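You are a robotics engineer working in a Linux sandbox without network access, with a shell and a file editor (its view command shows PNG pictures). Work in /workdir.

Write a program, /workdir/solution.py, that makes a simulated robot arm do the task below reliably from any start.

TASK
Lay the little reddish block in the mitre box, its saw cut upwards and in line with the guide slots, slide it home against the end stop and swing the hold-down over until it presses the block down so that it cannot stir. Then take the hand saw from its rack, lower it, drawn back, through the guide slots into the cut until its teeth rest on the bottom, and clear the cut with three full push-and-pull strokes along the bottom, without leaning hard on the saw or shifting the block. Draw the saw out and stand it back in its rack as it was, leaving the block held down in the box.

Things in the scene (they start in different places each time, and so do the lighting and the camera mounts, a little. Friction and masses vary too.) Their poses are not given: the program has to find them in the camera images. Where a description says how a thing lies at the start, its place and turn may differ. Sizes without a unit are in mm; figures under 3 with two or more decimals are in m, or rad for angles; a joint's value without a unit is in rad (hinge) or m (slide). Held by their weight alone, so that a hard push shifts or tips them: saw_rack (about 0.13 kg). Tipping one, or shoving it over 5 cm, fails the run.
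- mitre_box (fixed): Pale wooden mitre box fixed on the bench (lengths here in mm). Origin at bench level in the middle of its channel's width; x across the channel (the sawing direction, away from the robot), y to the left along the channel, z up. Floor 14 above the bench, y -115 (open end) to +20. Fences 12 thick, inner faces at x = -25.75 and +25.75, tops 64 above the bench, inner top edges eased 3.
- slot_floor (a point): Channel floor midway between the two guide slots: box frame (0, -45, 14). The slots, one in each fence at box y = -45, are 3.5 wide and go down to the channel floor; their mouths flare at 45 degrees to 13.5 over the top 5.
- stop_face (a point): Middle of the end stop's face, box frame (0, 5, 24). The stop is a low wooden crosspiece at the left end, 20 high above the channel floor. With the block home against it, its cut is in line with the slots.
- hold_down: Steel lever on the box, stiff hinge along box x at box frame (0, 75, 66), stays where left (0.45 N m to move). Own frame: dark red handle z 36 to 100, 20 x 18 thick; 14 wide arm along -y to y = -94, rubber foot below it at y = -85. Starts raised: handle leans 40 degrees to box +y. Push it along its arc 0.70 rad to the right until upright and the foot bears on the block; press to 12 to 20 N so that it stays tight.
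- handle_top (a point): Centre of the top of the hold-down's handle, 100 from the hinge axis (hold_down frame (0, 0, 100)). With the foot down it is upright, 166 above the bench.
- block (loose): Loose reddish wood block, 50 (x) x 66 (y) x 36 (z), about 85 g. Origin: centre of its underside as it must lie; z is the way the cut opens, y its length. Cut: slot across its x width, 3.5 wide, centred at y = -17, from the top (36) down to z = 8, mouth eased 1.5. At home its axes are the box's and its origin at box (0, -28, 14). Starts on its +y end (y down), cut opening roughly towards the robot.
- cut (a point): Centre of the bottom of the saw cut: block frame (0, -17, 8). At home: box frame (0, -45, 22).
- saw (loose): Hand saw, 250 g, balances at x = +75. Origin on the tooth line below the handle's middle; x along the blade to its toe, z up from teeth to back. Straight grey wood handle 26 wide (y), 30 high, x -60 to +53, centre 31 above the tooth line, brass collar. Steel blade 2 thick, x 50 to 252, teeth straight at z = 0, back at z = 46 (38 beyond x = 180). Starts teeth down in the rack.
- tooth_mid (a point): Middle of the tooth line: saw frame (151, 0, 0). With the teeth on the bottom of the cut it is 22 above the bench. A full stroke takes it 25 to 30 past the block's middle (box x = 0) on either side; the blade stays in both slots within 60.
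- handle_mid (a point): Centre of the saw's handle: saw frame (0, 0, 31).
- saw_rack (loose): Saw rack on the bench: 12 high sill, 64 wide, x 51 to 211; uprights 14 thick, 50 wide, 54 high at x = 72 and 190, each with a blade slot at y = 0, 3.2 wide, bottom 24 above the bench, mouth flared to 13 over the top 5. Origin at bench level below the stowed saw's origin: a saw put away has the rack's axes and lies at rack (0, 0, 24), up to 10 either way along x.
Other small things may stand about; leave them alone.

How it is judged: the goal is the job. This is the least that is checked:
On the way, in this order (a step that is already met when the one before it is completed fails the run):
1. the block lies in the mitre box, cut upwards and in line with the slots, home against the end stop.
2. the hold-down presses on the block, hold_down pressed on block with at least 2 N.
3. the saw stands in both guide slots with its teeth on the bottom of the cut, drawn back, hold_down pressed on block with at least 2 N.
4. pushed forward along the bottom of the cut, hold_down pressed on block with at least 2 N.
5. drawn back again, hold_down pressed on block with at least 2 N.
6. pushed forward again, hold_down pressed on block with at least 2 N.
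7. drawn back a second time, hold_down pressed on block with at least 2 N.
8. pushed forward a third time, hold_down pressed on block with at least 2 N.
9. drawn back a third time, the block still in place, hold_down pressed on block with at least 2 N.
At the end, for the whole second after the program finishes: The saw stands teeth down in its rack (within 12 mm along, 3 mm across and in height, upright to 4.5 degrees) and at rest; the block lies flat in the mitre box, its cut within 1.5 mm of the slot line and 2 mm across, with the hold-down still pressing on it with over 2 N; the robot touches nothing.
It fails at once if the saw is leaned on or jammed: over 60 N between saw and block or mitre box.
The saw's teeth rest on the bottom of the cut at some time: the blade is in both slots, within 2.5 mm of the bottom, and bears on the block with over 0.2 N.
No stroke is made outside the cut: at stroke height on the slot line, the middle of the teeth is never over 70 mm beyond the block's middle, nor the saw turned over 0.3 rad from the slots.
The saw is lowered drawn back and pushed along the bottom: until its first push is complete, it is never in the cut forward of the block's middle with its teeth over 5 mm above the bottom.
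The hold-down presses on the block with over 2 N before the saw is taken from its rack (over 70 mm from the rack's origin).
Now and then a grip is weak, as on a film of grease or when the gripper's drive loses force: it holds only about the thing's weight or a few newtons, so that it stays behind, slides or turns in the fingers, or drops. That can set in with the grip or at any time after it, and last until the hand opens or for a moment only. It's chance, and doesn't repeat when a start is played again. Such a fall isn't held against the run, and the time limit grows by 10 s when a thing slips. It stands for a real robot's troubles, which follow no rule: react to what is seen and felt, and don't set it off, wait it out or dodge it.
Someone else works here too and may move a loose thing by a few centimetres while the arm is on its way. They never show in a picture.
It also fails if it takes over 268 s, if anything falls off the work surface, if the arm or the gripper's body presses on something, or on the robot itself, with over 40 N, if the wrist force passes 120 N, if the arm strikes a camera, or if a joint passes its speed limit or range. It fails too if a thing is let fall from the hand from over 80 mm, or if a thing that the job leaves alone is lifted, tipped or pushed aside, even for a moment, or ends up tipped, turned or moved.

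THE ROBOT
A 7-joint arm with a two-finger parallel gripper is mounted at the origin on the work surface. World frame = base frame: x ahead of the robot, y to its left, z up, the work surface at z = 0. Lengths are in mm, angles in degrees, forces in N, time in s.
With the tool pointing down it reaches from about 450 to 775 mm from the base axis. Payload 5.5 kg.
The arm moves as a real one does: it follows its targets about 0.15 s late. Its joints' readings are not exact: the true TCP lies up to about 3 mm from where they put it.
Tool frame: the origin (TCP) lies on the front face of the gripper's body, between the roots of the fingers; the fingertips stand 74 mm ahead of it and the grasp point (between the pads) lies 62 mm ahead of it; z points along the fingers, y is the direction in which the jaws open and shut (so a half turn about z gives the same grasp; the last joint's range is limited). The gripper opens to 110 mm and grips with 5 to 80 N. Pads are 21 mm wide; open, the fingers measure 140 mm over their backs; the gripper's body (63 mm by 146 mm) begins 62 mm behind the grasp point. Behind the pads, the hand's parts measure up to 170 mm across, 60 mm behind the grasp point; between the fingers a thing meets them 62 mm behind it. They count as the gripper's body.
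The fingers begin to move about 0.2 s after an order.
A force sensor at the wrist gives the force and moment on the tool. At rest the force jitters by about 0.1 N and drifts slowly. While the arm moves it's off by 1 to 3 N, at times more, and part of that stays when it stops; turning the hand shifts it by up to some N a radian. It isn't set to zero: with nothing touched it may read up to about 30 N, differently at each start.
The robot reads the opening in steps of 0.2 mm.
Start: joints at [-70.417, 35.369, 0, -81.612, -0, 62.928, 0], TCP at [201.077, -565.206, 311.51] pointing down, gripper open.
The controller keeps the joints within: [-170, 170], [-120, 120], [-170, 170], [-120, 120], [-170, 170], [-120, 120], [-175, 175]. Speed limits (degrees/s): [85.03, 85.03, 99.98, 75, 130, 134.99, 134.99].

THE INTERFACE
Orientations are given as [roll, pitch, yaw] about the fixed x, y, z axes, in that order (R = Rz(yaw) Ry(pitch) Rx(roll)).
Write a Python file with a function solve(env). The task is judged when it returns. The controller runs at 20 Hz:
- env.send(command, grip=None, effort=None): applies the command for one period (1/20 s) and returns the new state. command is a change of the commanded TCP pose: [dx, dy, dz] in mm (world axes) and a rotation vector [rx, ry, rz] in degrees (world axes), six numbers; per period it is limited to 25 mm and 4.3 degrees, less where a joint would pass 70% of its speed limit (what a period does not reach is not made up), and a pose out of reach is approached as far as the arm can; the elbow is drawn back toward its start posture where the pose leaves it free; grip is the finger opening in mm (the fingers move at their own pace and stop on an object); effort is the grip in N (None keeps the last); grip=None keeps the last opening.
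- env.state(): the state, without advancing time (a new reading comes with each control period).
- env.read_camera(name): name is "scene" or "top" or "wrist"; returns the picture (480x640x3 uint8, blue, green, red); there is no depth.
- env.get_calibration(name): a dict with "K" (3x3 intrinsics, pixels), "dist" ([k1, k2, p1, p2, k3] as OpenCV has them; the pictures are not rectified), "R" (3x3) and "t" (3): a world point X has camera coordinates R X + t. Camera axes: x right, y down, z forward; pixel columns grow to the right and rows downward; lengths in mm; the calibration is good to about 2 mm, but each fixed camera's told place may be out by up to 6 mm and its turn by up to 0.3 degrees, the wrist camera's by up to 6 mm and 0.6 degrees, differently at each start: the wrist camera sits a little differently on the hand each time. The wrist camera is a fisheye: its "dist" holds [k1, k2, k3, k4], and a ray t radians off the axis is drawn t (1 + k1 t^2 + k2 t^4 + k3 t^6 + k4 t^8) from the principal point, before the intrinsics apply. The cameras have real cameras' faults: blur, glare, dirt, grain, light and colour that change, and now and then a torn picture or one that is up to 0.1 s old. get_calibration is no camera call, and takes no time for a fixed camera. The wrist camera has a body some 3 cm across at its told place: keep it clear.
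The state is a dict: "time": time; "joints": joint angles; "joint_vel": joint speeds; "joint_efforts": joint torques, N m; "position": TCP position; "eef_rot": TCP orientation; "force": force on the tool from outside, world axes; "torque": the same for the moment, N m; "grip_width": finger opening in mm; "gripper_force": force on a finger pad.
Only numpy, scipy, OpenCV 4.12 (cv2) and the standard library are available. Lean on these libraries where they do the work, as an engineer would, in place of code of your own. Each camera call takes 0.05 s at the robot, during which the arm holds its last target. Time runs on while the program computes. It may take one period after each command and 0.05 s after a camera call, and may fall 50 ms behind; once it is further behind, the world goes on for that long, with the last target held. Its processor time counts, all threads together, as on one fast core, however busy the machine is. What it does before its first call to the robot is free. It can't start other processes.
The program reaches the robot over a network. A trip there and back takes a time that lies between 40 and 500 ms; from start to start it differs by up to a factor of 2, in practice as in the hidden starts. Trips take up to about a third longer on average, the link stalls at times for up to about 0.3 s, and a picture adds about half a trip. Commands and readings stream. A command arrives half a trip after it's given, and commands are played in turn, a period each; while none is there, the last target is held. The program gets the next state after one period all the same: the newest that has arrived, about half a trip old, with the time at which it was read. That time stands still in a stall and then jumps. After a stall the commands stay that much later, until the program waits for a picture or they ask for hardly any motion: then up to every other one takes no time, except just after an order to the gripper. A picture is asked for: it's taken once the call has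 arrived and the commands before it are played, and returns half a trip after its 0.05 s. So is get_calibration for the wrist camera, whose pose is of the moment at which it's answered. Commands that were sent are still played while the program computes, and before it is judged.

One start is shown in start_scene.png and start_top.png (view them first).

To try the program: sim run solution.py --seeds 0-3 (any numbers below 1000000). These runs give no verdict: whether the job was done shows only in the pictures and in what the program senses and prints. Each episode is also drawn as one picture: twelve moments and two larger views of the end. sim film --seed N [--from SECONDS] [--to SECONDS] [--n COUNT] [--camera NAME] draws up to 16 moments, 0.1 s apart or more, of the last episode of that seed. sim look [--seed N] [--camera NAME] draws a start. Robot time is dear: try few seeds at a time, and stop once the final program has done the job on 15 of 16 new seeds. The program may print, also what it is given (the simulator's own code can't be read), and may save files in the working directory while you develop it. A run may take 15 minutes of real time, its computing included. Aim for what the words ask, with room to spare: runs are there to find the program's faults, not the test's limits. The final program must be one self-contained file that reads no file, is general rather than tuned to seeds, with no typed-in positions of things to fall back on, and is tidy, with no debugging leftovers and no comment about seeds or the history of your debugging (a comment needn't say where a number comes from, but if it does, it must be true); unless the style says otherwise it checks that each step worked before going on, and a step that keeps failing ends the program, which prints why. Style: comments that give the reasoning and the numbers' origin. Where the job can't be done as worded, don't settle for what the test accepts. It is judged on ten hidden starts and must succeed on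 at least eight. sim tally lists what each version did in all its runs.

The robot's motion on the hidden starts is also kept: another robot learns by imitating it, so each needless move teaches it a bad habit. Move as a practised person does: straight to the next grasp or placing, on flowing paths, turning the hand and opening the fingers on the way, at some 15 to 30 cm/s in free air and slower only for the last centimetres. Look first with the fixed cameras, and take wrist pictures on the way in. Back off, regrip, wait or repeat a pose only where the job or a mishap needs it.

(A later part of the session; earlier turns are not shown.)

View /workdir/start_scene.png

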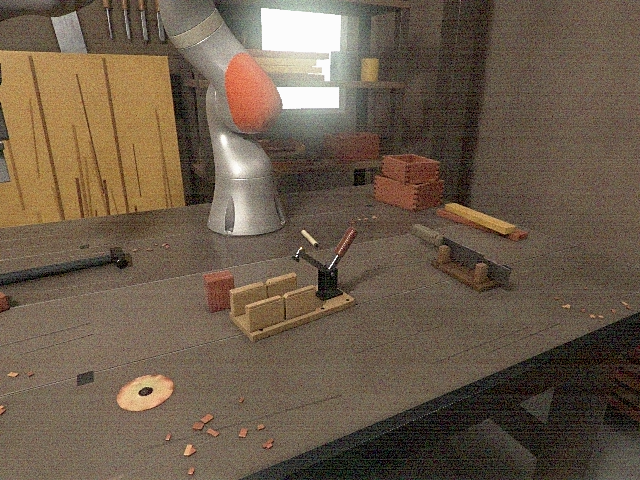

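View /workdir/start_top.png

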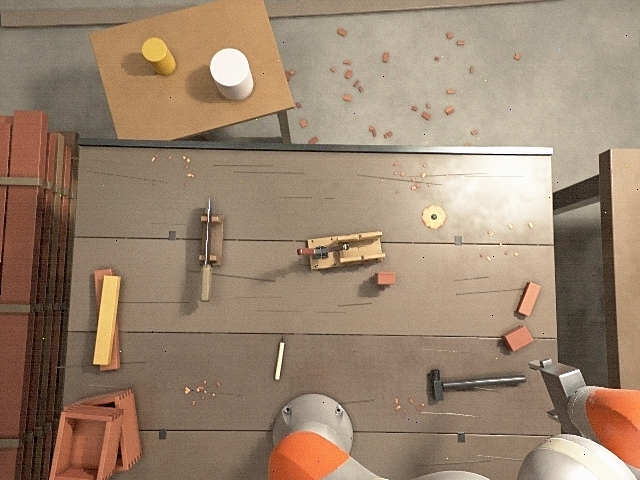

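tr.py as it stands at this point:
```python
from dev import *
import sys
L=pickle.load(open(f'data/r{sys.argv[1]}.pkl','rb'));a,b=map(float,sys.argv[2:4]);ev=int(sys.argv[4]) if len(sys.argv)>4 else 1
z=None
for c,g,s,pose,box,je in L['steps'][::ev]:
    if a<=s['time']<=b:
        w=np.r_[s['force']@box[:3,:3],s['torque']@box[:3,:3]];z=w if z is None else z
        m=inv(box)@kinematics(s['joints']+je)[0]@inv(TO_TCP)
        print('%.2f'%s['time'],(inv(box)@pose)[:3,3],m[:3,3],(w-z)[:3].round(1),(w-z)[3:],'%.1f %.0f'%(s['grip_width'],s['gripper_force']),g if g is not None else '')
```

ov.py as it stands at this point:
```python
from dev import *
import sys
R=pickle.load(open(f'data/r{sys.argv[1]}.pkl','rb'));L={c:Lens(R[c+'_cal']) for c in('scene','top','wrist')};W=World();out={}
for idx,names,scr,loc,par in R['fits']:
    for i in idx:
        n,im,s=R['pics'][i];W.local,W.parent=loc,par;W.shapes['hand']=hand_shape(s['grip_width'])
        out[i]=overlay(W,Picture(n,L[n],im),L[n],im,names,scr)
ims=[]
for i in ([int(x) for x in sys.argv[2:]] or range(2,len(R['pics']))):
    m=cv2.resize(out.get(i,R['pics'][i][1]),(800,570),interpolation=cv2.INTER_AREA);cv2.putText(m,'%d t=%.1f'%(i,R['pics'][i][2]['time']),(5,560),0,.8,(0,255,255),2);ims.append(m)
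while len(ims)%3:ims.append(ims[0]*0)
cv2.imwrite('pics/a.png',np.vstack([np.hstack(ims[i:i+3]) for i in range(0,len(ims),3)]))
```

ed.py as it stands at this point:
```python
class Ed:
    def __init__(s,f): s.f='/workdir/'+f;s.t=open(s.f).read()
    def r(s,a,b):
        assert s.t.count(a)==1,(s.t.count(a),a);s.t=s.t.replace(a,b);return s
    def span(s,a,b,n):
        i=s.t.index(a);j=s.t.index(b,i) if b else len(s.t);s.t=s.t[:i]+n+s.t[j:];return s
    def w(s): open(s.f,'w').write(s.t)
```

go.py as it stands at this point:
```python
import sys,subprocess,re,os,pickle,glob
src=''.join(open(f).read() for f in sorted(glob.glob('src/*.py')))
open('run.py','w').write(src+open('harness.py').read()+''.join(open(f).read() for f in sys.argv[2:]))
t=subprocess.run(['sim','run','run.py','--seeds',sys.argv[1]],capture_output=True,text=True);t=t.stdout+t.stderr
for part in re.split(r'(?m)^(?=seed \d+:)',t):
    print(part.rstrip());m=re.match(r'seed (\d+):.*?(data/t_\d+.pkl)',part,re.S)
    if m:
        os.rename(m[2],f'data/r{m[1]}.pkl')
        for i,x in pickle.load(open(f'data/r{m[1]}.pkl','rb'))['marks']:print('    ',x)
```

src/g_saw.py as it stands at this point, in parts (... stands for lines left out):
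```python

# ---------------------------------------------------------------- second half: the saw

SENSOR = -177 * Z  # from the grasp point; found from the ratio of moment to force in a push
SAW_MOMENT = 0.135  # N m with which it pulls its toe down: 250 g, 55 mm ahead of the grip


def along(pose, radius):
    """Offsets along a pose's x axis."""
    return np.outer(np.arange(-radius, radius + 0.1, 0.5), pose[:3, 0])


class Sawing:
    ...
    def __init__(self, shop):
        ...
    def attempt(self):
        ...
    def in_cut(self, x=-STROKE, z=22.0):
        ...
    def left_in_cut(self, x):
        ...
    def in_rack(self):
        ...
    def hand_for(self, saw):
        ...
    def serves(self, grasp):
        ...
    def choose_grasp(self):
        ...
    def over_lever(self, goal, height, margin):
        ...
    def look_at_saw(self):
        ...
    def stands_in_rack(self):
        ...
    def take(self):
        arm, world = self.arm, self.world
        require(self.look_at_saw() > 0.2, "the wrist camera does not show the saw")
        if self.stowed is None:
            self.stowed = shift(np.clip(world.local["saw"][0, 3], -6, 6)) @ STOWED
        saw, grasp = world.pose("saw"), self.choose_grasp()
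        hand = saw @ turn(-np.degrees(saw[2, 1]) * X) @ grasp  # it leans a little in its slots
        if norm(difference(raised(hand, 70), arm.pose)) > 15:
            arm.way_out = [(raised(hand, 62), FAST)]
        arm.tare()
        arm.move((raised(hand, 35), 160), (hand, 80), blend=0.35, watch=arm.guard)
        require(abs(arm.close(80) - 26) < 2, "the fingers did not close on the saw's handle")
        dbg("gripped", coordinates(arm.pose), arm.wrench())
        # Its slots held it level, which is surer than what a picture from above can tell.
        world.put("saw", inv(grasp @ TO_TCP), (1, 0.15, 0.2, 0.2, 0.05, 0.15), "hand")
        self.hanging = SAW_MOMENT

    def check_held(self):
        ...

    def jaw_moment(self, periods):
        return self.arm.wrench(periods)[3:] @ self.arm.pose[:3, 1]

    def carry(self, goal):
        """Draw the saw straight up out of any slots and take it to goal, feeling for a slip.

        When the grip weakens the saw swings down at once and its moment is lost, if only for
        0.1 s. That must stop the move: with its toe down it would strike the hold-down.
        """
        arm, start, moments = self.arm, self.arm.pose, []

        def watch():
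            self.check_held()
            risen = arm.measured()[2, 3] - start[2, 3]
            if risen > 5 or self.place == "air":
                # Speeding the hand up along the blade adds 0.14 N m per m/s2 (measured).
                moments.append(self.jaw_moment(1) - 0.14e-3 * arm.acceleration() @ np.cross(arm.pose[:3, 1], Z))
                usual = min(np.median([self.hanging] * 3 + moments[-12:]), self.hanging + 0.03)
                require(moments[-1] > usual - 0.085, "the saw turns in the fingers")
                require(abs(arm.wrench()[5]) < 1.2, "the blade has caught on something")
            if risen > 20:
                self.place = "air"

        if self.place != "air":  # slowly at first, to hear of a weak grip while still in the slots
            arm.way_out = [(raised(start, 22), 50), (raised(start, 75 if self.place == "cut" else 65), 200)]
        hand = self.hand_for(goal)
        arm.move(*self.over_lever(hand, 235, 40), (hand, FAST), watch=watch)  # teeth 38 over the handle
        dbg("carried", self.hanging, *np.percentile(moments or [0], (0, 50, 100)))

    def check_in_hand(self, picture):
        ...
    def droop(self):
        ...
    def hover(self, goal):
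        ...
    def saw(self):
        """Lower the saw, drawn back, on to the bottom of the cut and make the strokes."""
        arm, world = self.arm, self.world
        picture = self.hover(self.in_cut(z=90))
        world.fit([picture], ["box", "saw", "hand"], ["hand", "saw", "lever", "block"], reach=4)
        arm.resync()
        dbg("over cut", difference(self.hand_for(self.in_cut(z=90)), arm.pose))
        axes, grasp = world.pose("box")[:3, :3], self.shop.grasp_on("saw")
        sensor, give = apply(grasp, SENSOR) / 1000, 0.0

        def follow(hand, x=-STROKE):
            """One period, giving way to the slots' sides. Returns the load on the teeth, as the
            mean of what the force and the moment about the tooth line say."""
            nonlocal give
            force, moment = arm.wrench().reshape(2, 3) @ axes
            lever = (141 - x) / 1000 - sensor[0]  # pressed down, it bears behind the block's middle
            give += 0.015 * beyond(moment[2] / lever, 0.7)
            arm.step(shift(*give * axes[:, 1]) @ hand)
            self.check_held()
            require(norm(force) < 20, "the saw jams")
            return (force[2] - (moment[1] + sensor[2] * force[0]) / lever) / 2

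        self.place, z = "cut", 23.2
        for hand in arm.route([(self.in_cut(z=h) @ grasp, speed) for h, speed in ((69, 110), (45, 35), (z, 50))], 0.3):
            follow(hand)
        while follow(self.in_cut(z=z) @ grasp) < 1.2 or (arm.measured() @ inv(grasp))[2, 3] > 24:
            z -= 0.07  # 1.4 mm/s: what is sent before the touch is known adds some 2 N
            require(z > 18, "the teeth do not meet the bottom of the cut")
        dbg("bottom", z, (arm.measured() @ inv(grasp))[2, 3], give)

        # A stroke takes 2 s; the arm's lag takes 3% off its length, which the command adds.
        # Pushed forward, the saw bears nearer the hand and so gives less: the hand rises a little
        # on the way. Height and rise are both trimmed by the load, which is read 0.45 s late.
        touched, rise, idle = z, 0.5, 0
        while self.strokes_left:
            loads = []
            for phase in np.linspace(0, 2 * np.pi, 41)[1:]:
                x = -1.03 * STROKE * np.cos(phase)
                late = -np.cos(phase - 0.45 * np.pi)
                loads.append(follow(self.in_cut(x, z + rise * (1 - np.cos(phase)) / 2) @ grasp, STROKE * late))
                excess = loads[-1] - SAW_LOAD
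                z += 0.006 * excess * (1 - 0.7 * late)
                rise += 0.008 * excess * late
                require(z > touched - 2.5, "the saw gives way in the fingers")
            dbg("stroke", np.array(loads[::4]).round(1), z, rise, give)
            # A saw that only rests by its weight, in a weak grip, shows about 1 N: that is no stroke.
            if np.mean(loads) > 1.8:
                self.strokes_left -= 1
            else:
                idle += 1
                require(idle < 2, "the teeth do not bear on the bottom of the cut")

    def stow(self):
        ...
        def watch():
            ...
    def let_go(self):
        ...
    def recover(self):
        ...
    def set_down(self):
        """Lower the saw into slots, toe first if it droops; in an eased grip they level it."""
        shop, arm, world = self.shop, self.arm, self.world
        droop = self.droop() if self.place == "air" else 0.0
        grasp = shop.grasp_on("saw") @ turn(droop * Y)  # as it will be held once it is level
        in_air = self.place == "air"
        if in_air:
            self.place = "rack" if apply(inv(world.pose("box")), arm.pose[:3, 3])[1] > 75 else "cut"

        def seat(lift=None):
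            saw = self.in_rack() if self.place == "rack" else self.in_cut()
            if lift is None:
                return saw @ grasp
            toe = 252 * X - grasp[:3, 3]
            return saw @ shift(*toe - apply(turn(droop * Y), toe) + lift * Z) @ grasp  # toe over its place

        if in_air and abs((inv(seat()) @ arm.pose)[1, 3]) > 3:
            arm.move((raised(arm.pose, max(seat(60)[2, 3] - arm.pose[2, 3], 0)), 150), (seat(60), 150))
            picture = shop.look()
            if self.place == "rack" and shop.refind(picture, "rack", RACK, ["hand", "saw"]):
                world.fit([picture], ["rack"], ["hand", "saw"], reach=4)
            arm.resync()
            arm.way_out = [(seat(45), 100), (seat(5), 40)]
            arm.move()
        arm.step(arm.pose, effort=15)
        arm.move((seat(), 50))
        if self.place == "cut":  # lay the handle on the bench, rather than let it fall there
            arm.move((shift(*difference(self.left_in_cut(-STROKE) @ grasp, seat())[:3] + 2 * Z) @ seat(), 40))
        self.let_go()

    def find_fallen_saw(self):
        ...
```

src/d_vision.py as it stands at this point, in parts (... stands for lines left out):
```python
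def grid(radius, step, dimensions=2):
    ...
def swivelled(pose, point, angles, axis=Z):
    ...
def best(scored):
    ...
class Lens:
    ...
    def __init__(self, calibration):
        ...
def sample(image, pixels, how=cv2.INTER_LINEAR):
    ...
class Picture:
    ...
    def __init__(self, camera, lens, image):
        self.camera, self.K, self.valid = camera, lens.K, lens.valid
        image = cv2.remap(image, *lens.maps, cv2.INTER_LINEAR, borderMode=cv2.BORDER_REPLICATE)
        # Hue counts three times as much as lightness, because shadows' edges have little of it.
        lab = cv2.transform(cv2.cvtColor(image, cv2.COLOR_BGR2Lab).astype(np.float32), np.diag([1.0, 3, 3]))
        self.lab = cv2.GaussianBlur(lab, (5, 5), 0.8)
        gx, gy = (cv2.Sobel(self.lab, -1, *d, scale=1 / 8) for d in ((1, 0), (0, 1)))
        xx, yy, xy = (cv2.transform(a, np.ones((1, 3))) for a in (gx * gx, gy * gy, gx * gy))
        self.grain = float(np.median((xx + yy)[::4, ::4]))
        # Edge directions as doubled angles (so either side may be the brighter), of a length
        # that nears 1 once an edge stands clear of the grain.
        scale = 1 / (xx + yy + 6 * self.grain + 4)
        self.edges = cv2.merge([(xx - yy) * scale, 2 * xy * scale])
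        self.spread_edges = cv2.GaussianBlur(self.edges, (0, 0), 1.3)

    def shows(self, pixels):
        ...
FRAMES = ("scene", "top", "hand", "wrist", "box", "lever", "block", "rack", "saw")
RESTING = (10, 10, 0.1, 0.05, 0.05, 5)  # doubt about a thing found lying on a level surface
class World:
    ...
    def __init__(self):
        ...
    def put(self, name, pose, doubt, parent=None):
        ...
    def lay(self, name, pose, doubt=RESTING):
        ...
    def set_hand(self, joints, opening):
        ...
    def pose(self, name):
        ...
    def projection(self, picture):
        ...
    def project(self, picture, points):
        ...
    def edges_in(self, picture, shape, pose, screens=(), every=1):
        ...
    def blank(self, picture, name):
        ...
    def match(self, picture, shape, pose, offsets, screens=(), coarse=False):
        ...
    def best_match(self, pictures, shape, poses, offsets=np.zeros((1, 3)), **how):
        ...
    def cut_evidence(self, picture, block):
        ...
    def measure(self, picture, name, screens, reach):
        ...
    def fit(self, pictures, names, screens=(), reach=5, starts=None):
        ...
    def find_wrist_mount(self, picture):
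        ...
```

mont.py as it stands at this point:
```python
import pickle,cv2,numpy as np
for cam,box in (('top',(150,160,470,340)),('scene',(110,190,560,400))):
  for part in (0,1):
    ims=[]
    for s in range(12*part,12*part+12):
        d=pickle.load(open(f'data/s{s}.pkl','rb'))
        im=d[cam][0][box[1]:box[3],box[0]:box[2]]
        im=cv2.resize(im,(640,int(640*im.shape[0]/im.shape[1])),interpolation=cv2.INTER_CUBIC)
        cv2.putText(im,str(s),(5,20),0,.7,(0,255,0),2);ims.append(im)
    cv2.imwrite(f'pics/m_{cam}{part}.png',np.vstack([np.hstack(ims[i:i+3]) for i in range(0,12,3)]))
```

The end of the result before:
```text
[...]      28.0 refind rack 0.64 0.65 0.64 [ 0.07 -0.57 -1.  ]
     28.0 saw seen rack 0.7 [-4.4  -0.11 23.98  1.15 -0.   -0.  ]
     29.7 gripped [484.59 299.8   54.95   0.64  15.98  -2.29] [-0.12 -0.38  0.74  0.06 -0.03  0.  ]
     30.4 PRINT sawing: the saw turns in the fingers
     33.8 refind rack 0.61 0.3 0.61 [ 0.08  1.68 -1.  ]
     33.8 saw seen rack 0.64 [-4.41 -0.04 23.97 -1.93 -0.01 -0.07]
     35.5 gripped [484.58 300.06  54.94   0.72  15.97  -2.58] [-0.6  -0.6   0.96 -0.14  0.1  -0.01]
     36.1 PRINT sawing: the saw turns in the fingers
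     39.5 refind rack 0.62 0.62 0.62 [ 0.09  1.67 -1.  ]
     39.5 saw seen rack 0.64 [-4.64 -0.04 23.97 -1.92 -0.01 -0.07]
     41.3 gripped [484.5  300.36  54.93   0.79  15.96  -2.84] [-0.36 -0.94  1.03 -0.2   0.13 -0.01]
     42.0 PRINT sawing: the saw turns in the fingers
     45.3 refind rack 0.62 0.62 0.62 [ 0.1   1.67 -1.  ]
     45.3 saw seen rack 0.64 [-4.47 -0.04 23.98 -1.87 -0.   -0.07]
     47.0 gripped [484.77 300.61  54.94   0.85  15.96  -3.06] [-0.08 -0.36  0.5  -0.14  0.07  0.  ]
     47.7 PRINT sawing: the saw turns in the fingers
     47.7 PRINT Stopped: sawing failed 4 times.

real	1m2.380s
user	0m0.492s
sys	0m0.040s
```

```bash
cd /workdir; python3 tr.py 8 28.2 30.8 2; echo; python3 tr.py 2 30.9 33.8 2; echo; python3 tr.py 2 44.9 49 3; python3 ov.py 3 2 3 5;cp pics/a.png pics/b.png;python3 ov.py 2 3 4 5; python3 -c "
import cv2,numpy as np;cv2.imwrite('pics/a.png',np.vstack([cv2.imread('pics/b.png'),cv2.imread('pics/a.png')]))"
```

View /workdir/pics/a.png

```text
28.26 [  3.86 329.26 115.33] [  3.75 329.31 124.92] [0. 0. 0.] [0. 0. 0.] 60.0 0 
28.35 [  4.06 329.19 101.47] [  3.74 329.34 124.83] [ 0.  -0.1  0.2] [0.01 0.02 0.01] 60.0 0 
28.46 [  4.2  329.14  88.79] [  3.84 329.27 123.03] [-0.3 -0.1  1.1] [-0.01  0.04  0.01] 60.0 0 
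28.57 [  4.24 329.13  79.49] [  4.03 329.2  115.61] [ 0.1 -0.6  0.8] [0.01 0.02 0.03] 60.0 0 
28.66 [  4.24 329.13  71.44] [  4.06 329.19 104.95] [ 0.4  0.5 -0.7] [0.04 0.03 0.01] 60.0 0 
28.77 [  4.24 329.13  63.57] [  4.14 329.16  92.06] [-0.2 -0.  -0.5] [ 0.04  0.01 -0.01] 60.0 0 
28.83 [  4.24 329.13  57.55] [  4.12 329.17  85.17] [-0.4  0.4  0. ] [ 0.06 -0.    0.02] 60.0 0 
28.97 [  4.24 329.13  55.18] [  4.13 329.09  73.45] [0.  0.5 0.7] [0.07 0.01 0.02] 60.0 0 
29.05 [  4.24 329.13  54.96] [  4.18 329.03  66.84] [ 0.6 -1.1 -0.8] [0.04 0.   0.01] 60.0 0 0
29.16 [  4.24 329.13  54.96] [  4.12 329.04  59.94] [-0.1 -0.1 -0.4] [0.06 0.01 0.01] 60.0 0 
29.26 [  4.24 329.13  54.96] [  4.12 329.02  56.55] [-0.2 -0.1 -0.7] [0.06 0.01 0.02] 60.0 0 
29.35 [  4.24 329.13  54.96] [  4.2  329.1   55.45] [ 0.1  0.2 -0.7] [0.06 0.   0.02] 60.0 0 
29.46 [  4.24 329.13  54.96] [  4.21 329.09  55.07] [-0.1 -0.1 -0.2] [0.03 0.   0.02] 59.4 0 
29.56 [  4.24 329.13  54.96] [  4.21 329.11  54.98] [-0.1 -0.1 -0.3] [0.06 0.01 0.01] 30.8 0 
29.65 [  4.24 329.13  54.96] [  4.33 329.16  55.  ] [0.  0.1 0.4] [ 0.08 -0.02  0.02] 25.7 80 
29.75 [  4.24 329.13  54.96] [  4.26 329.17  54.96] [-0.2 -0.   0.2] [ 0.06 -0.02  0.01] 25.7 80 
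29.84 [  4.24 329.13  55.23] [  4.28 329.17  54.99] [-0.1  0.1  0.3] [ 0.07 -0.    0.01] 25.7 80 
29.96 [  4.24 329.13  56.77] [  4.28 329.11  54.96] [ 0.2 -0.1  0.3] [0.08 0.02 0.  ] 25.7 80 
30.06 [  4.24 329.13  60.23] [  4.29 329.15  54.98] [ 0.2 -0.1  0.2] [ 0.08 -0.03  0.01] 25.7 80 
30.15 [  4.24 329.13  64.96] [  4.24 329.14  55.21] [ 0.   0.1 -3.2] [0.07 0.03 0.01] 25.7 80 
30.25 [  4.24 329.13  70.23] [  4.16 329.06  56.36] [-0.  -0.1 -3.4] [0.04 0.02 0.01] 25.7 80 
30.34 [  4.24 329.13  78.01] [  4.13 329.08  58.82] [-0.4  0.  -2.8] [0.07 0.03 0.02] 25.7 80 
30.46 [  4.16 328.93  91.01] [  4.16 329.11  63.61] [-0.2  0.3 -2.6] [0.06 0.03 0.  ] 25.7 80 
30.56 [  4.16 328.93  90.96] [  4.15 329.13  68.78] [ 0.3 -0.4 -3.7] [ 0.03  0.01 -0.  ] 25.7 80 
30.67 [  4.16 328.93  90.2 ] [  4.16 329.12  77.12] [ 0.5 -0.2 -3.9] [0.06 0.02 0.02] 25.9 15 
30.76 [  4.17 328.96  87.7 ] [  4.31 329.12  85.58] [ 0.4 -0.3 -1.3] [0.06 0.05 0.01] 25.9 15 

30.92 [-274.88  483.32   54.93] [-274.91  483.17   55.32] [0. 0. 0.] [0. 0. 0.] 60.0 0 
31.02 [-274.88  483.32   54.93] [-274.89  483.24   55.06] [0.1 0.  0.2] [-0.01  0.   -0.01] 60.0 0 
31.09 [-274.88  483.32   54.93] [-274.9   483.24   54.96] [-0.   0.   0.2] [-0.01 -0.    0.01] 60.0 0 
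31.23 [-274.88  483.32   54.93] [-274.91  483.28   54.96] [0.1 0.  0.1] [ 0.    0.01 -0.01] 55.3 0 
31.32 [-274.88  483.32   54.93] [-274.89  483.27   54.94] [ 0.6  3.1 -1.5] [ 0.04 -0.    0.1 ] 25.7 80 
31.42 [-274.88  483.32   54.93] [-274.88  483.26   54.94] [-0.   0.2  0.2] [-0.   -0.01  0.02] 25.7 80 
31.50 [-274.88  483.32   54.98] [-274.9   483.27   54.95] [-0.1  0.   0.2] [-0.05  0.    0.01] 25.7 80 
31.60 [-274.88  483.32   55.75] [-274.88  483.26   54.93] [ 0.2 -0.   0.2] [-0.04 -0.01 -0.  ] 25.7 80 
31.71 [-274.88  483.32   58.25] [-274.89  483.29   54.97] [ 0.2 -0.1  0.4] [-0.03  0.   -0.01] 25.7 80 
31.82 [-274.88  483.32   62.48] [-274.91  483.29   54.96] [ 0.4  0.  -0.4] [-0.03 -0.01  0.03] 25.7 80 
31.91 [-274.88  483.32   67.46] [-274.95  483.25   55.28] [ 0.   0.9 -2.8] [0.09 0.11 0.04] 25.7 80 
32.02 [-274.88  483.32   73.57] [-275.03  483.25   57.09] [-0.5  1.1 -3.1] [0.08 0.19 0.05] 25.7 80 
32.11 [-274.88  483.32   83.78] [-274.95  483.22   59.74] [ 0.5 -0.1 -2.6] [ 0.01 -0.06  0.04] 25.9 24 
32.19 [-274.6   482.04   99.02] [-274.98  483.29   63.25] [ 0.6  1.  -2.2] [ 0.01 -0.06  0.03] 25.9 20 
32.33 [-274.6   482.04   98.97] [-274.96  483.27   70.39] [ 0.3  1.  -2. ] [-0.01 -0.05  0.04] 25.9 20 
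32.42 [-274.6   482.06   98.21] [-274.95  483.26   77.93] [-0.   0.5 -2.4] [ 0.02 -0.04  0.04] 25.9 20 
32.48 [-274.62  482.14   95.71] [-274.95  483.06   84.55] [-0.2  0.9 -3.3] [0.1  0.13 0.05] 25.9 15 
32.62 [-274.65  482.27   91.48] [-274.59  482.45   96.29] [-0.1  0.4 -1.4] [0.1  0.11 0.09] 25.9 15 
32.71 [-274.68  482.43   86.53] [-274.62  482.33   97.84] [-0.4  1.2 -0.4] [0.18 0.08 0.06] 25.9 15 
32.83 [-274.71  482.59   81.53] [-274.66  482.31   96.62] [-1.1  1.6  0.1] [0.22 0.05 0.1 ] 25.9 15 
32.92 [-274.74  482.75   76.53] [-274.65  482.31   93.8 ] [-1.7  0.6 -0.2] [0.18 0.03 0.07] 25.9 15 
33.01 [-274.77  482.91   71.54] [-274.74  482.39   89.85] [-0.6  0.6 -0.5] [0.13 0.04 0.07] 25.9 15 
33.11 [-274.81  483.07   66.54] [-274.77  482.46   85.08] [-1.4  0.7 -0.9] [0.08 0.09 0.08] 25.9 15 
33.23 [-274.84  483.22   61.67] [-274.84  482.6    79.27] [-1.   0.1 -1.2] [0.05 0.07 0.06] 25.9 15 
33.32 [-274.86  483.35   57.72] [-274.86  482.75   74.73] [-1.3  1.2 -1. ] [0.05 0.1  0.02] 25.9 15 
33.41 [-274.88  483.42   55.56] [-274.89  482.89   70.13] [-1.9  0.6  3.3] [0.04 0.34 0.06] 25.9 15 
33.52 [-274.88  483.43   54.97] [-275.21  483.2    64.55] [-7.5 -0.1  7.7] [-0.02  1.19  0.01] 25.9 15 
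33.62 [-274.88  483.44   54.94] [-275.19  483.32   60.23] [-5.6  0.2  6.1] [-0.01  0.93  0.  ] 25.9 15 
33.71 [-274.88  483.44   54.94] [-275.21  483.37   57.61] [-5.1 -0.2  5.9] [-0.01  0.85 -0.01] 25.9 15 

45.06 [-156.64  -44.9    52.03] [-159.05  -44.9    52.37] [0. 0. 0.] [0. 0. 0.] 25.7 80 
45.20 [-148.05  -44.9    52.09] [-159.1   -44.96   52.17] [-0.   0.1  1. ] [-0.01 -0.22  0.  ] 25.7 80 
45.33 [-135.83  -44.9    52.21] [-157.71  -44.89   52.05] [-2.1  0.5  1.5] [ 0.02 -0.    0.01] 25.7 80 
45.49 [-122.65  -44.9    52.35] [-150.14  -44.94   52.05] [-2.2 -0.3  1.2] [-0.    0.01 -0.01] 25.7 80 
45.65 [-111.37  -44.9    52.47] [-138.25  -44.94   52.18] [-1.8 -0.5  2.5] [-0.03  0.05 -0.01] 25.7 80 
45.78 [-104.46  -44.9    52.55] [-129.19  -44.93   52.22] [-2.8 -0.4  2.6] [-0.02  0.14  0.01] 25.7 80 
45.95 [-103.42  -44.9    52.59] [-117.82  -44.92   52.36] [-1.5 -0.   2.8] [-0.01  0.12  0.01] 25.7 80 
46.10 [-108.48  -44.9    52.62] [-108.77  -44.94   52.48] [-1.4  0.2  3.5] [-0.01  0.16  0.01] 25.7 80 
46.25 [-118.54  -44.9    52.59] [-104.39  -44.88   52.51] [-1.1 -0.1  2.7] [0.02 0.17 0.01] 25.7 80 
46.38 [-131.4   -44.9    52.51] [-104.93  -44.9    52.64] [ 3.4  0.2 -0.6] [ 0.01 -0.51  0.02] 25.7 80 
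46.56 [-144.26  -44.9    52.38] [-113.22  -44.92   52.63] [ 2.8 -0.4 -2.5] [ 0.04 -0.43  0.03] 25.7 80 
46.70 [-154.31  -44.9    52.27] [-123.9   -44.96   52.57] [ 2.5 -0.1 -1.6] [ 0.03 -0.38  0.01] 25.7 80 
46.85 [-159.38  -44.9    52.19] [-136.62  -44.99   52.52] [ 1.9 -0.2 -1. ] [ 0.02 -0.37  0.02] 25.7 80 
46.99 [-158.34  -44.9    52.18] [-147.65  -45.03   52.43] [ 3.  -0.1 -1.5] [ 0.03 -0.39  0.01] 25.7 80 
47.15 [-151.43  -44.9    52.21] [-156.13  -45.01   52.33] [ 1.7  0.1 -1.8] [ 0.04 -0.46  0.05] 25.7 80 
47.30 [-140.15  -44.9    52.28] [-158.6   -44.98   52.31] [ 1.7  0.1 -0.7] [ 0.04 -0.45 -0.01] 25.7 80 
47.46 [-126.97  -44.9    52.41] [-155.05  -45.     52.24] [-1.4 -0.3  1.5] [ 0.01  0.02 -0.  ] 25.7 80 
47.59 [-114.75  -44.9    52.54] [-147.32  -44.98   52.25] [-1.9 -0.8  1.9] [ 0.    0.02 -0.01] 25.7 80 
47.75 [-106.16  -44.9    52.65] [-134.79  -44.95   52.28] [-2.1 -0.8  1.8] [ 0.01  0.07 -0.  ] 25.7 80 
47.91 [-103.07  -44.9    52.71] [-121.4   -44.92   52.44] [-1.   0.5  2.2] [ 0.    0.09 -0.01] 25.7 80 
48.05 [-106.16  -44.9    52.73] [-111.43  -44.9    52.51] [-0.5 -0.2  2.2] [0.   0.13 0.01] 25.7 80 
48.21 [-114.75  -44.9    52.67] [-105.04  -44.91   52.6 ] [-0.6  0.1  1.2] [0.01 0.11 0.02] 25.7 80 
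48.33 [-126.97  -44.9    52.55] [-104.34  -44.94   52.68] [ 4.1 -0.2 -0.8] [ 0.   -0.55 -0.  ] 25.7 80 
48.51 [-140.15  -44.9    52.41] [-110.33  -44.92   52.64] [ 3.  0. -1.] [ 0.05 -0.36  0.  ] 25.7 80 
48.65 [-151.43  -44.9    52.27] [-119.85  -44.91   52.63] [ 2.3  1.1 -2.2] [ 0.04 -0.35  0.03] 25.7 80 
48.80 [-158.34  -44.9    52.17] [-132.34  -44.96   52.55] [ 3.   0.1 -1.9] [ 0.05 -0.38  0.  ] 25.7 80 
48.95 [-159.38  -44.9    52.13] [-144.6   -44.93   52.44] [ 2.   0.8 -1.3] [ 0.03 -0.41 -0.  ] 25.7 80
```

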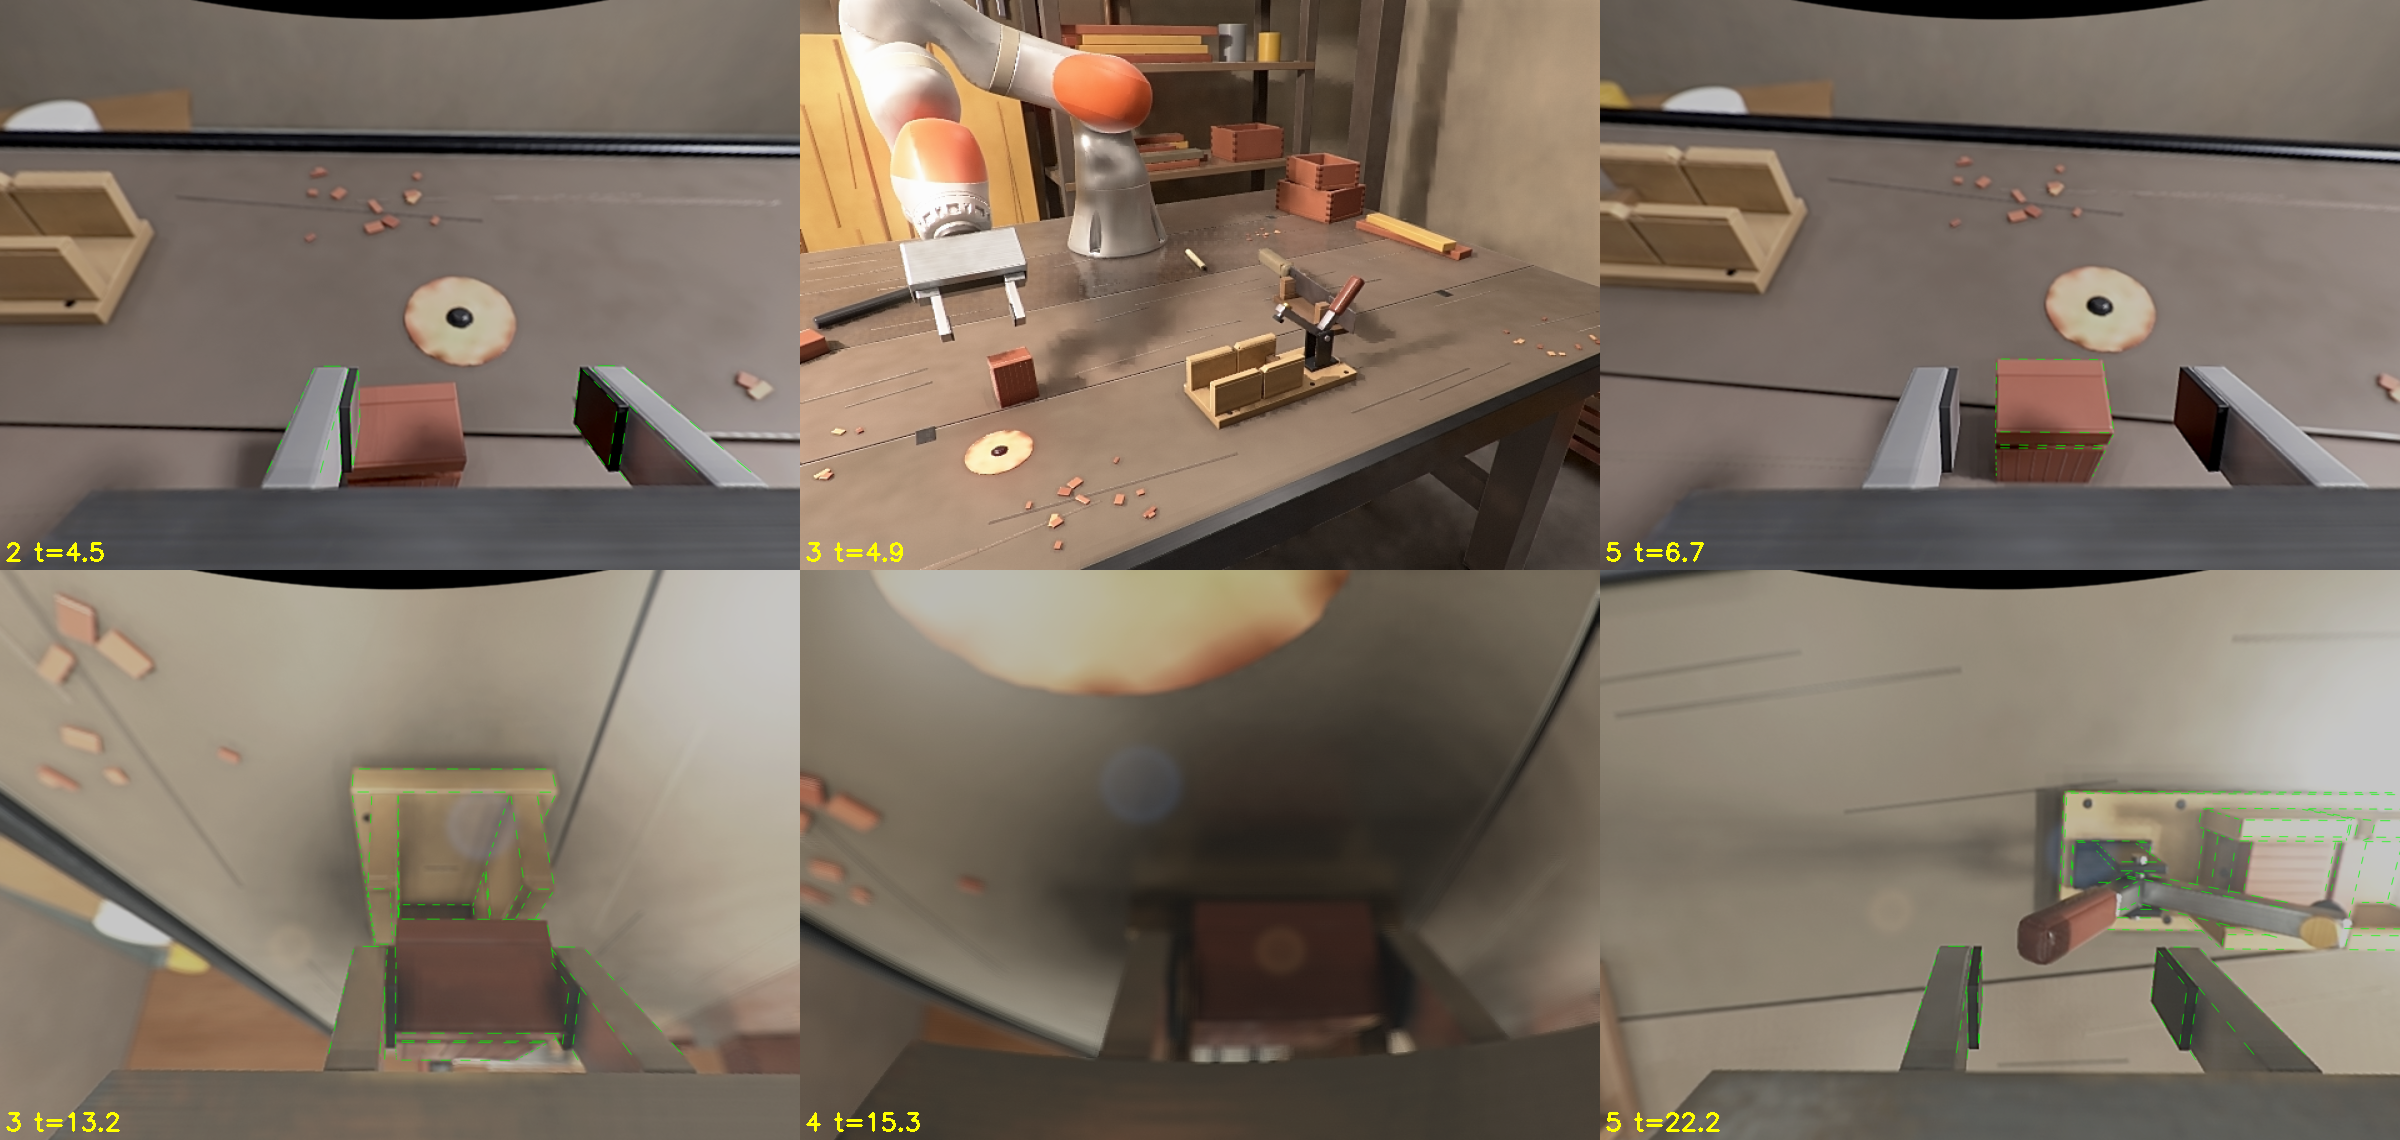

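```bash
cd /workdir; python3 - <<'E'
from ed import Ed
e=Ed('src/g_saw.py')
e.r('SAW_MOMENT = 0.135  # N m with which it pulls its toe down: 250 g, 55 mm ahead of the grip\n','')
e.r("self.hanging = SAW_MOMENT","self.hanging = 2.45e-3 * (75 - apply(grasp, SENSOR)[0])  # 250 g at x = 75")
e.span("                moments.append(self.jaw_moment(1)","                require(abs(arm.wrench()[5]) < 1.2",'''                moments.append(self.jaw_moment(1) + 0.14e-3 * arm.acceleration() @ arm.pose[:3, 0])
                usual = min(np.median([self.hanging - 0.01] * 3 + moments[-12:]), self.hanging + 0.03)
                require(moments[-1] > usual - 0.085 and max(moments[-2:]) > usual - 0.06
                        and arm.state["gripper_force"] > 55, "the saw turns in the fingers")
''')
e.r("swings down at once and its moment is lost, if only for\n        0.1 s. That must","swings down at once and its 0.13 N m are lost, if only for\n        0.1 s. That must")
e.span("        # A stroke takes 2 s","            # A saw that only rests",'''        # A stroke takes 2 s; the arm's lag takes 3% off its length, which the command adds.
        # The hand rises a little towards the forward end, where the saw bears nearer to it and so
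        # gives less, and while it pushes, when friction wedges the teeth down. The height and
        # these two waves on it are trimmed by the load, which is read some 0.45 s late.
        def waves(phase):
            return np.array([1, -np.cos(phase), np.sin(phase)])

        height, idle = np.array([z + 0.2, 0.2, 0.3]), 0
        while self.strokes_left:
            loads = []
            for phase in np.linspace(0, 2 * np.pi, 41)[1:]:
                now, late = waves(phase), waves(phase - 0.45 * np.pi)
                loads.append(follow(self.in_cut(1.03 * STROKE * now[1], height @ now) @ grasp, STROKE * late[1]))
                height += (0.006, 0.004, 0.004) * late * (loads[-1] - SAW_LOAD)
                require(height[0] > z - 2, "the saw gives way in the fingers")
            dbg("stroke", np.array(loads[::4]).round(1), height, give)
''')
e.r("        arm.step(arm.pose, effort=15)\n","").r("toe first if it droops; in an eased grip they level it.","toe first if it droops: they turn it level between the pads.")
e.r("            arm.way_out = [(seat(45), 100), (seat(5), 40)]\n            arm.move()\n","            arm.way_out = [(seat(45), 100), (seat(5), 40)]\n")
e.w()
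Ed('src/d_vision.py').r("(0, 0), 1.3)",'(0, 0), 2.2 if camera == "wrist" else 1.3)').w()
E
cat > fault_base.py <<'E'

_F={'grip':110,'left':0,'done':set(),'weak':False}
def fault(job,grip,effort):
    key=int(abs(_L['top_cal']['t'][1])*1000);w,arm=job.world,job.arm
    if grip is not None:
        _F['grip']=grip
        if grip>10:_F['weak']=False
    if _F['left']:
        _F['left']-=1
        return (_F['grip'],effort) if not _F['left'] else (None,effort)
    p=apply(inv(w.pose('box')),arm.pose[:3,3]);marks=' '.join(m[1] for m in _L['marks'])
    for i,(name,cond,kind) in enumerate(FAULTS.get(key,[])):
        if i not in _F['done'] and w.parent.get(name)=='hand' and cond(p,marks):
            _F['done'].add(i);dbg('INJECT',name,kind,p)
            if kind=='weak': return 0,5
            _F['left']=kind;return arm.opening+2,None
    return grip,effort
E
cat > mkf.py <<'E'
import sys,pickle
def key(s): return int(abs(pickle.load(open(f'data/s{s}.pkl','rb'))['top_cal']['t'][1])*1000)
open('fault.py','w').write(open('fault_base.py').read()+'FAULTS={'+','.join('%d:[%s]'%(key(l.split(':',1)[0]),l.split(':',1)[1]) for l in sys.stdin.read().strip().split('\n'))+'}\n')
E
python3 mkf.py <<'E'
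8:('block',lambda p,m:p[2]>100,8),('saw',lambda p,m:p[1]<220,10)
4:('block',lambda p,m:p[2]>125 and p[1]>-170,8),('saw',lambda p,m:p[1]<70,10)
10:('block',lambda p,m:'inhand' in m and p[2]<75,8),('saw',lambda p,m:p[1]<-25,10)
20:('block',lambda p,m:p[2]>62,8),('saw',lambda p,m:p[1]<250,'weak')
E
time python3 go.py 4,8,10,20 fault.py
```

```text

seed 4: ran (74.63 s, 3.61 s of it while the program computed)
  peaks (forces smoothed over 0.04 s; joint_speed as a share of its limit): {'wrist_N': 74.34, 'joint_speed': 0.57}
  printed:
    data/t_548342.pkl
     1.2 box 0.64 [636.37  -2.1 ] -8.0
     1.4 rack 0.43 [475.4  311.71] -5.2
     1.5 block 0.62 [ 580.34 -255.63] 49.5
     5.1 refind block 0.84 0.85 0.84 [ 4.5  -3.75  0.  ]
     6.0 grasp [ 569.93 -245.78   58.    -20.65  -28.25  -36.16] True
     8.2 INJECT block 8 [ -11.6  -168.3   128.86]
     9.6 held 0.27
     10.2 in hand block 0.41 [  0.    -3.76 -10.87 -17.6    0.    -0.  ]
     10.2 box 0.53 [ 5.6 -3.5  0. ]
     10.2 inhand [-0.01 -4.82  2.67 17.76 -0.01 -0.  ]
     10.2 PRINT clamping the block: the block has shifted in the fingers
     12.2 in hand block 0.34 [-0.01 38.72 66.85 68.   -0.    0.01]
     16.9 refind block 0.46 0.48 0.46 [ 6.95  6.   -2.  ]
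     17.9 grasp [ 577.29 -266.35   21.     10.     -0.08  -90.48] True
     18.6 PRINT clamping the block: the fingers did not close squarely on the block
     22.5 fallen 0.31 [629.25 -91.1   39.01] 0.49 [ 297.49 -620.57   18.  ] 0.42 [ 579.85 -296.89   33.  ] 0.38 [ 565.61 -297.28   25.  ]
     24.9 view 0.54 [-1.74 -0.76 -0.9  -1.71]
     26.9 view 0.5 [-1.79 -0.89 -0.9  -1.8 ]
     26.9 lies [ 0.    0.    0.    0.   -0.9  -0.45 -0.45 -0.9 ] [ 0.  0. -1.] [-269.14 -654.3    36.04  170.81   56.76   -0.01]
     29.6 refind block 0.81 0.9 0.81 [0.75 3.   0.  ]
     30.5 grasp [ 297.16 -617.28   28.    -38.9   -22.62  -59.83] False
     31.8 PRINT clamping the block: the block has slipped from the fingers
     35.5 fallen 0.29 [629.36 -91.23  39.02] 0.34 [ 579. -299.   18.] 0.69 [ 578.85 -296.89   33.  ] 0.48 [ 584.46 -296.35   25.  ]
     38.0 view 0.93 [ 0.   -0.88 -0.9   0.  ]
     40.0 view 0.63 [-1.76 -0.07 -0.9   0.87]
     40.0 lies [-0.45  0.16 -0.45  0.39  0.    0.    0.    0.  ] [ 0. -1.  0.] [ -29.33 -316.43   32.99  -89.93   -4.13    4.13]
     42.6 refind block 0.89 0.89 0.89 [-0.34 -0.74 -1.  ]
     43.5 grasp [ 577.96 -296.04   58.    -34.9     2.6   -94.25] True
     46.8 held 0.94
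     46.8 box 0.61 [-0.7 -0.7  0. ]
     46.8 inhand [ 0.01  0.26 -0.69  0.13  0.02 -0.  ]
     49.0 laid 0.0 0.64 [-0.5 -0.5 -0.5] 62.02
     52.6 home 2.72 -61.04
     55.6 lever -0.67 [ 0.   -0.53  0.    0.    0.    0.04] 0.6
     59.1 pressed 1.79 [ 3.98 15.55 -1.79]
     62.2 refind rack 0.71 0.7 0.71 [ 0.75 -0.75  0.  ]
     62.2 saw seen rack 0.84 [ 5.02 -0.2  23.98  0.76  0.    0.03]
     63.9 gripped [510.89 302.55  54.95   0.     0.    -5.65] [ 0.61  0.37  0.45  0.05 -0.06  0.01]
     65.7 INJECT saw 10 [-163.53   60.03  233.06]
     66.1 PRINT sawing: the saw turns in the fingers
     69.3 fallen saw rack 0.18 cut -0.01
     69.3 PRINT sawing: the saw is not to be seen
     71.3 fallen saw rack 0.18 cut -0.02
     71.3 PRINT sawing: the saw is not to be seen
     73.2 fallen saw rack 0.18 cut -0.01
     73.2 PRINT sawing: the saw is not to be seen
     73.2 PRINT Stopped: sawing failed 4 times.
seed 8: stopped at 25.71 s: the force at the wrist passed 120 N (25.71 s, 1.74 s of it while the program computed)
  peaks (forces smoothed over 0.04 s; joint_speed as a share of its limit): {'wrist_N': 122.06, 'joint_speed': 0.57}; upsets: ['block was moved 16 mm at 3.0 s']
  printed:
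    data/t_536621.pkl
     1.2 box 0.56 [508.14 -32.04] 5.0
     1.4 rack 0.44 [469.08 300.02] -2.4
     1.5 block 0.57 [ 373.29 -366.43] 54.0
     4.5 refind block 0.85 0.89 0.85 [ 7.8  14.49 -2.  ]
     5.5 grasp [ 364.63 -340.15   58.     -0.     -0.    -42.38] False
     9.3 grasp [ 365.27 -337.23   58.    -34.18    7.51 -102.38] True
     10.6 INJECT block 8 [-141.44 -271.04  100.79]
     11.8 PRINT clamping the block: the block has slipped from the fingers
     16.4 fallen 0.34 [501.99 -52.97  47.03] 0.49 [ 384.19 -200.14   18.  ] 0.42 [ 376.87 -200.36   33.  ] 0.36 [ 380.65 -208.21   25.  ]
     19.0 view 0.52 [-0.9   0.    0.   -0.82]
     21.2 view 0.51 [-0.27 -0.9  -0.9  -1.7 ]
     21.2 lies [-0.9  -0.44 -0.41 -0.89 -0.27  0.    0.   -0.43] [-0.  0. -1.] [-130.28 -164.02   35.96 -157.1    87.85   -0.  ]
     24.8 refind block 0.46 0.48 0.46 [ 0.   -0.75  0.  ]
     Traceback (most recent call last):
  File "/workdir/run.py", line 1521, in solve
    try: _solve(_Env(env))
         ~~~~~~^^^^^^^^^^^
  File "/workdir/run.py", line 1488, in solve
    persist(what, part.attempt, part.recover)
    ~~~~~~~^^^^^^^^^^^^^^^^^^^^^^^^^^^^^^^^^^
  File "/workdir/run.py", line 1476, in persist
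    attempt()
    ~~~~~~~^^
  File "/workdir/run.py", line 847, in attempt
    self.take_block()
    ~~~~~~~~~~~~~~~^^
  File "/workdir/run.py", line 948, in take_block
    grasp, goal, last = self.approach()
                        ~~~~~~~~~~~~~^^
  File "/workdir/run.py", line 938, in approach
    arm.move((between(hand, short_of(hand), 0.5), 160), (hand, 80), blend=0.35)
    ~~~~~~~~^^^^^^^^^^^^^^^^^^^^^^^^^^^^^^^^^^^^^^^^^^^^^^^^^^^^^^^^^^^^^^^^^^^
  File "/workdir/run.py", line 223, in move
    self.step(pose, grip if i == len(poses) // 2 else None)
    ~~~~~~~~~^^^^^^^^^^^^^^^^^^^^^^^^^^^^^^^^^^^^^^^^^^^^^^
  File "/workdir/run.py", line 175, in step
    self.states.append(self.env.send(difference(target, self.target), grip=grip, effort=effort))
                       ~~~~~~~~~~~~~^^^^^^^^^^^^^^^^^^^^^^^^^^^^^^^^^^^^^^^^^^^^^^^^^^^^^^^^^^^
  File "/workdir/run.py", line 1511, in send
    st=s.e.send(c,grip=grip,effort=effort);j=_J.get('job');_L['steps'].append((np.array(c),grip,st,j.arm.pose,j.world.local.get('box'),j.world.joint_error));return st
  File "<sim>", line 265, in call
  File "<sim>", line 178, in step
  File "<sim>", line 42, in ask
Over: ended

seed 10: ran (56.05 s, 1.6 s of it while the program computed)
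  peaks (forces smoothed over 0.04 s; joint_speed as a share of its limit): {'wrist_N': 48.95, 'joint_speed': 0.57}
  printed:
    data/t_516891.pkl
     1.2 box 0.64 [653.12 -75.06] -6.5
     1.4 rack 0.53 [504.6  221.29] 6.4
     1.5 block 0.6 [ 580.39 -329.28] 120.0
     4.5 refind block 0.74 0.78 0.74 [-2.25 -6.    0.  ]
     5.4 grasp [ 559.81 -346.57   58.     21.15  -33.95   31.92] True
     10.1 held 0.6
     10.1 box 0.71 [-2.09 -6.16  1.  ]
     10.1 inhand [-0.03  0.55  0.44 -0.68 -0.01 -0.01]
     10.8 INJECT block 8 [  -0.03 -133.95   72.35]
     12.2 laid 0.0 0.56 [0.  2.  0.5] 61.81
     16.0 home 3.3 -60.75
     19.0 lever -0.68 [ 0.   -0.22  0.   -0.   -0.   -0.01] 0.7
     22.9 pressed 1.77 [ 3.74 15.51 -1.75]
     25.7 refind rack 0.77 0.77 0.77 [-0.75 -0.75  0.  ]
     25.7 saw seen rack 0.8 [-0.42 -0.15 23.99  1.06  0.    0.08]
     27.5 gripped [519.82 219.06  54.97   0.    -0.     6.01] [ 0.22 -0.09  0.61  0.06 -0.04  0.01]
     29.7 INJECT saw 10 [-158.74  -25.61  148.64]
     30.1 carried 0.13 0.11 0.14 0.17
     31.1 PRINT sawing: the saw has slipped from the pads
     33.6 fallen saw rack 0.19 cut 0.29
     35.4 saw seen cut 0.7 [ 473.55 -106.02   -5.46   -0.61  -10.34   -6.4 ]
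     37.0 gripped [ 487.57 -107.6    28.63   -1.16  -10.29   -6.42] [-0.79 -0.77  1.56 -0.12  0.08 -0.2 ]
     38.3 carried 0.13 0.11 0.36 0.39
     39.1 held saw 0.87 0.77
     39.1 over cut [-0.26  0.29 -0.13 -0.03  0.02  0.16]
     41.3 bottom 22.43 22.96 0.0
     43.3 stroke [1.4 2.1 2.8 2.6 2.  1.1 1.  1.7 2.2 3.2] [22.29  0.16  0.26] 0.0
     45.3 stroke [3.7 3.5 3.1 3.9 3.2 3.6 3.  3.2 2.3 2.6] [22.24  0.11  0.27] 0.0
     47.3 stroke [3.7 3.6 3.5 4.3 3.5 2.9 2.8 3.9 2.8 3.8] [22.23  0.08  0.27] 0.0
     50.0 carried 0.0 -0.04 0.0 0.02
     51.0 held saw 0.87 0.83
     51.1 refind rack 0.82 0.82 0.82 [ 0.54  2.28 -1.  ]
     51.1 over rack [ 0.47  0.21  0.02  0.01 -0.01 -0.1 ]
     54.6 refind rack 0.78 0.78 0.78 [0. 0. 0.]
     54.6 saw seen rack 0.78 [-0.74 -0.06 23.99  0.48  0.    0.06]
     54.6 PRINT Done: the block is held down, the cut has had three strokes and the saw is in its rack.
seed 20: ran (88.06 s, 2.73 s of it while the program computed)
  peaks (forces smoothed over 0.04 s; joint_speed as a share of its limit): {'wrist_N': 96.78, 'joint_speed': 0.56}; upsets: ['block was moved 26 mm at 3.0 s']
  printed:
    data/t_527343.pkl
seed 4 drawn, picture: /workdir/pics/film_40_4.png
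seed 8 drawn, picture: /workdir/pics/film_40_8.png
seed 10 drawn, picture: /workdir/pics/film_40_10.png
seed 20 drawn, picture: /workdir/pics/film_40_20.png
4 run
     1.3 box 0.66 [537. -42.] 0.0
     1.5 rack 0.48 [422.24 353.63] 9.2
     1.6 block 0.69 [ 500.89 -329.03] 84.0
     5.6 refind block 0.41 0.91 0.91 [-24.92  17.    -3.  ]
     7.3 grasp [ 456.7  -308.65   58.01   -3.4   -14.61  -13.1 ] False
     8.1 INJECT block 8 [ -80.48 -267.68   62.64]
     10.1 grasp [ 453.7  -308.74   58.      1.16  -34.98    1.9 ] True
     13.8 held 0.88
     13.8 box 0.45 [-0.7  2.8  0. ]
     13.9 inhand [ 0.01 -0.57  0.85 -0.02  0.01  0.  ]
     16.0 laid 0.0 0.69 [ 0.5  2.  -0.5] 62.02
     19.2 home 2.09 -61.78
     22.5 lever -0.66 [-0.   -0.5   0.01 -0.   -0.   -0.06] 0.6
     25.7 pressed 1.53 [ 3.45 15.6  -4.05]
     29.1 refind rack 0.65 0.65 0.65 [0.75 0.   0.  ]
     29.1 saw seen rack 0.76 [ 2.92 -0.08 23.98 -1.24  0.    0.03]
     31.0 gripped [445.58 356.77  54.97  -1.45   9.88   8.36] [-0.92 -1.26  0.28 -0.2   0.03 -0.01]
     32.5 INJECT saw weak [-112.33  244.4   182.21]
     32.9 PRINT sawing: the saw turns in the fingers
     34.0 held saw 0.08 0.16
     35.0 in hand saw 0.59 [-22.46  -0.    27.77   0.    61.2    0.  ]
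     35.0 in air 61.17 -0.03 0.06
     39.4 refind rack 0.63 0.65 0.63 [-0.75  1.5   0.  ]
     48.1 refind rack 0.48 0.26 0.48 [ 0.26 -2.41  1.  ]
     48.1 saw seen rack 0.31 [-14.33  -0.14  24.     0.45   0.     0.17]
     49.8 gripped [428.43 354.03  54.98  -1.59   9.87   9.15] [-0.12  0.69 -0.12  0.06  0.15  0.02]
     52.7 carried 0.06 0.02 0.05 0.07
     53.6 held saw 0.24 0.33
     54.5 in hand saw 0.36 [  4.93  -0.   -16.03  -0.   -12.8   -0.  ]
     54.5 PRINT sawing: the saw has turned in the fingers
     55.1 held saw 0.5 0.53
     55.1 in air -12.81 0.05 0.06
     59.8 saw seen cut 0.7 [361.15 -85.53  -5.59  -0.08 -10.48   0.04]
     61.6 gripped [375.18 -85.51  28.53  -0.01   9.52   0.05] [-0.25 -0.01  0.28  0.01  0.1  -0.09]
     62.3 PRINT sawing: the saw turns in the fingers
     66.3 saw seen cut 0.72 [361.07 -86.36  -5.6   -0.09 -10.48  -0.01]
     68.0 gripped [375.09 -86.36  28.52  -0.     9.52  -0.  ] [-0.56 -0.3   1.26 -0.03  0.14 -0.08]
     69.4 carried -0.01 -0.07 0.06 0.07
     70.2 held saw 0.75 0.68
     70.2 over cut [ 0.34  0.1  -0.04 -0.05  0.    0.1 ]
     72.5 bottom 22.43 23.05 -0.04
     74.5 stroke [1.8 2.7 3.7 3.6 3.1 1.6 0.7 1.  1.5 3.5] [22.36  0.1   0.26] -0.04
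     76.5 stroke [3.1 3.2 3.6 4.3 2.7 5.5 5.  3.7 3.9 3.8] [22.45  0.11  0.32] -0.05
     78.5 stroke [2.4 3.3 3.6 4.3 4.7 4.9 3.7 2.1 3.  2.8] [22.43  0.08  0.4 ] -0.05
     81.5 carried 0.0 -0.01 0.01 0.03
     82.5 held saw 0.72 0.72
     82.6 refind rack 0.55 0.56 0.55 [ 1.13 -1.5   1.  ]
     82.6 over rack [ 0.13  0.78 -0.04 -0.01 -0.   -0.64]
     86.6 refind rack 0.68 0.68 0.68 [0. 0. 0.]
     86.6 saw seen rack 0.68 [ 2.69 -0.12 23.95 -0.63  0.    0.13]
     86.6 PRINT Done: the block is held down, the cut has had three strokes and the saw is in its rack.

real	1m20.135s
user	0m0.485s
sys	0m0.061s
```

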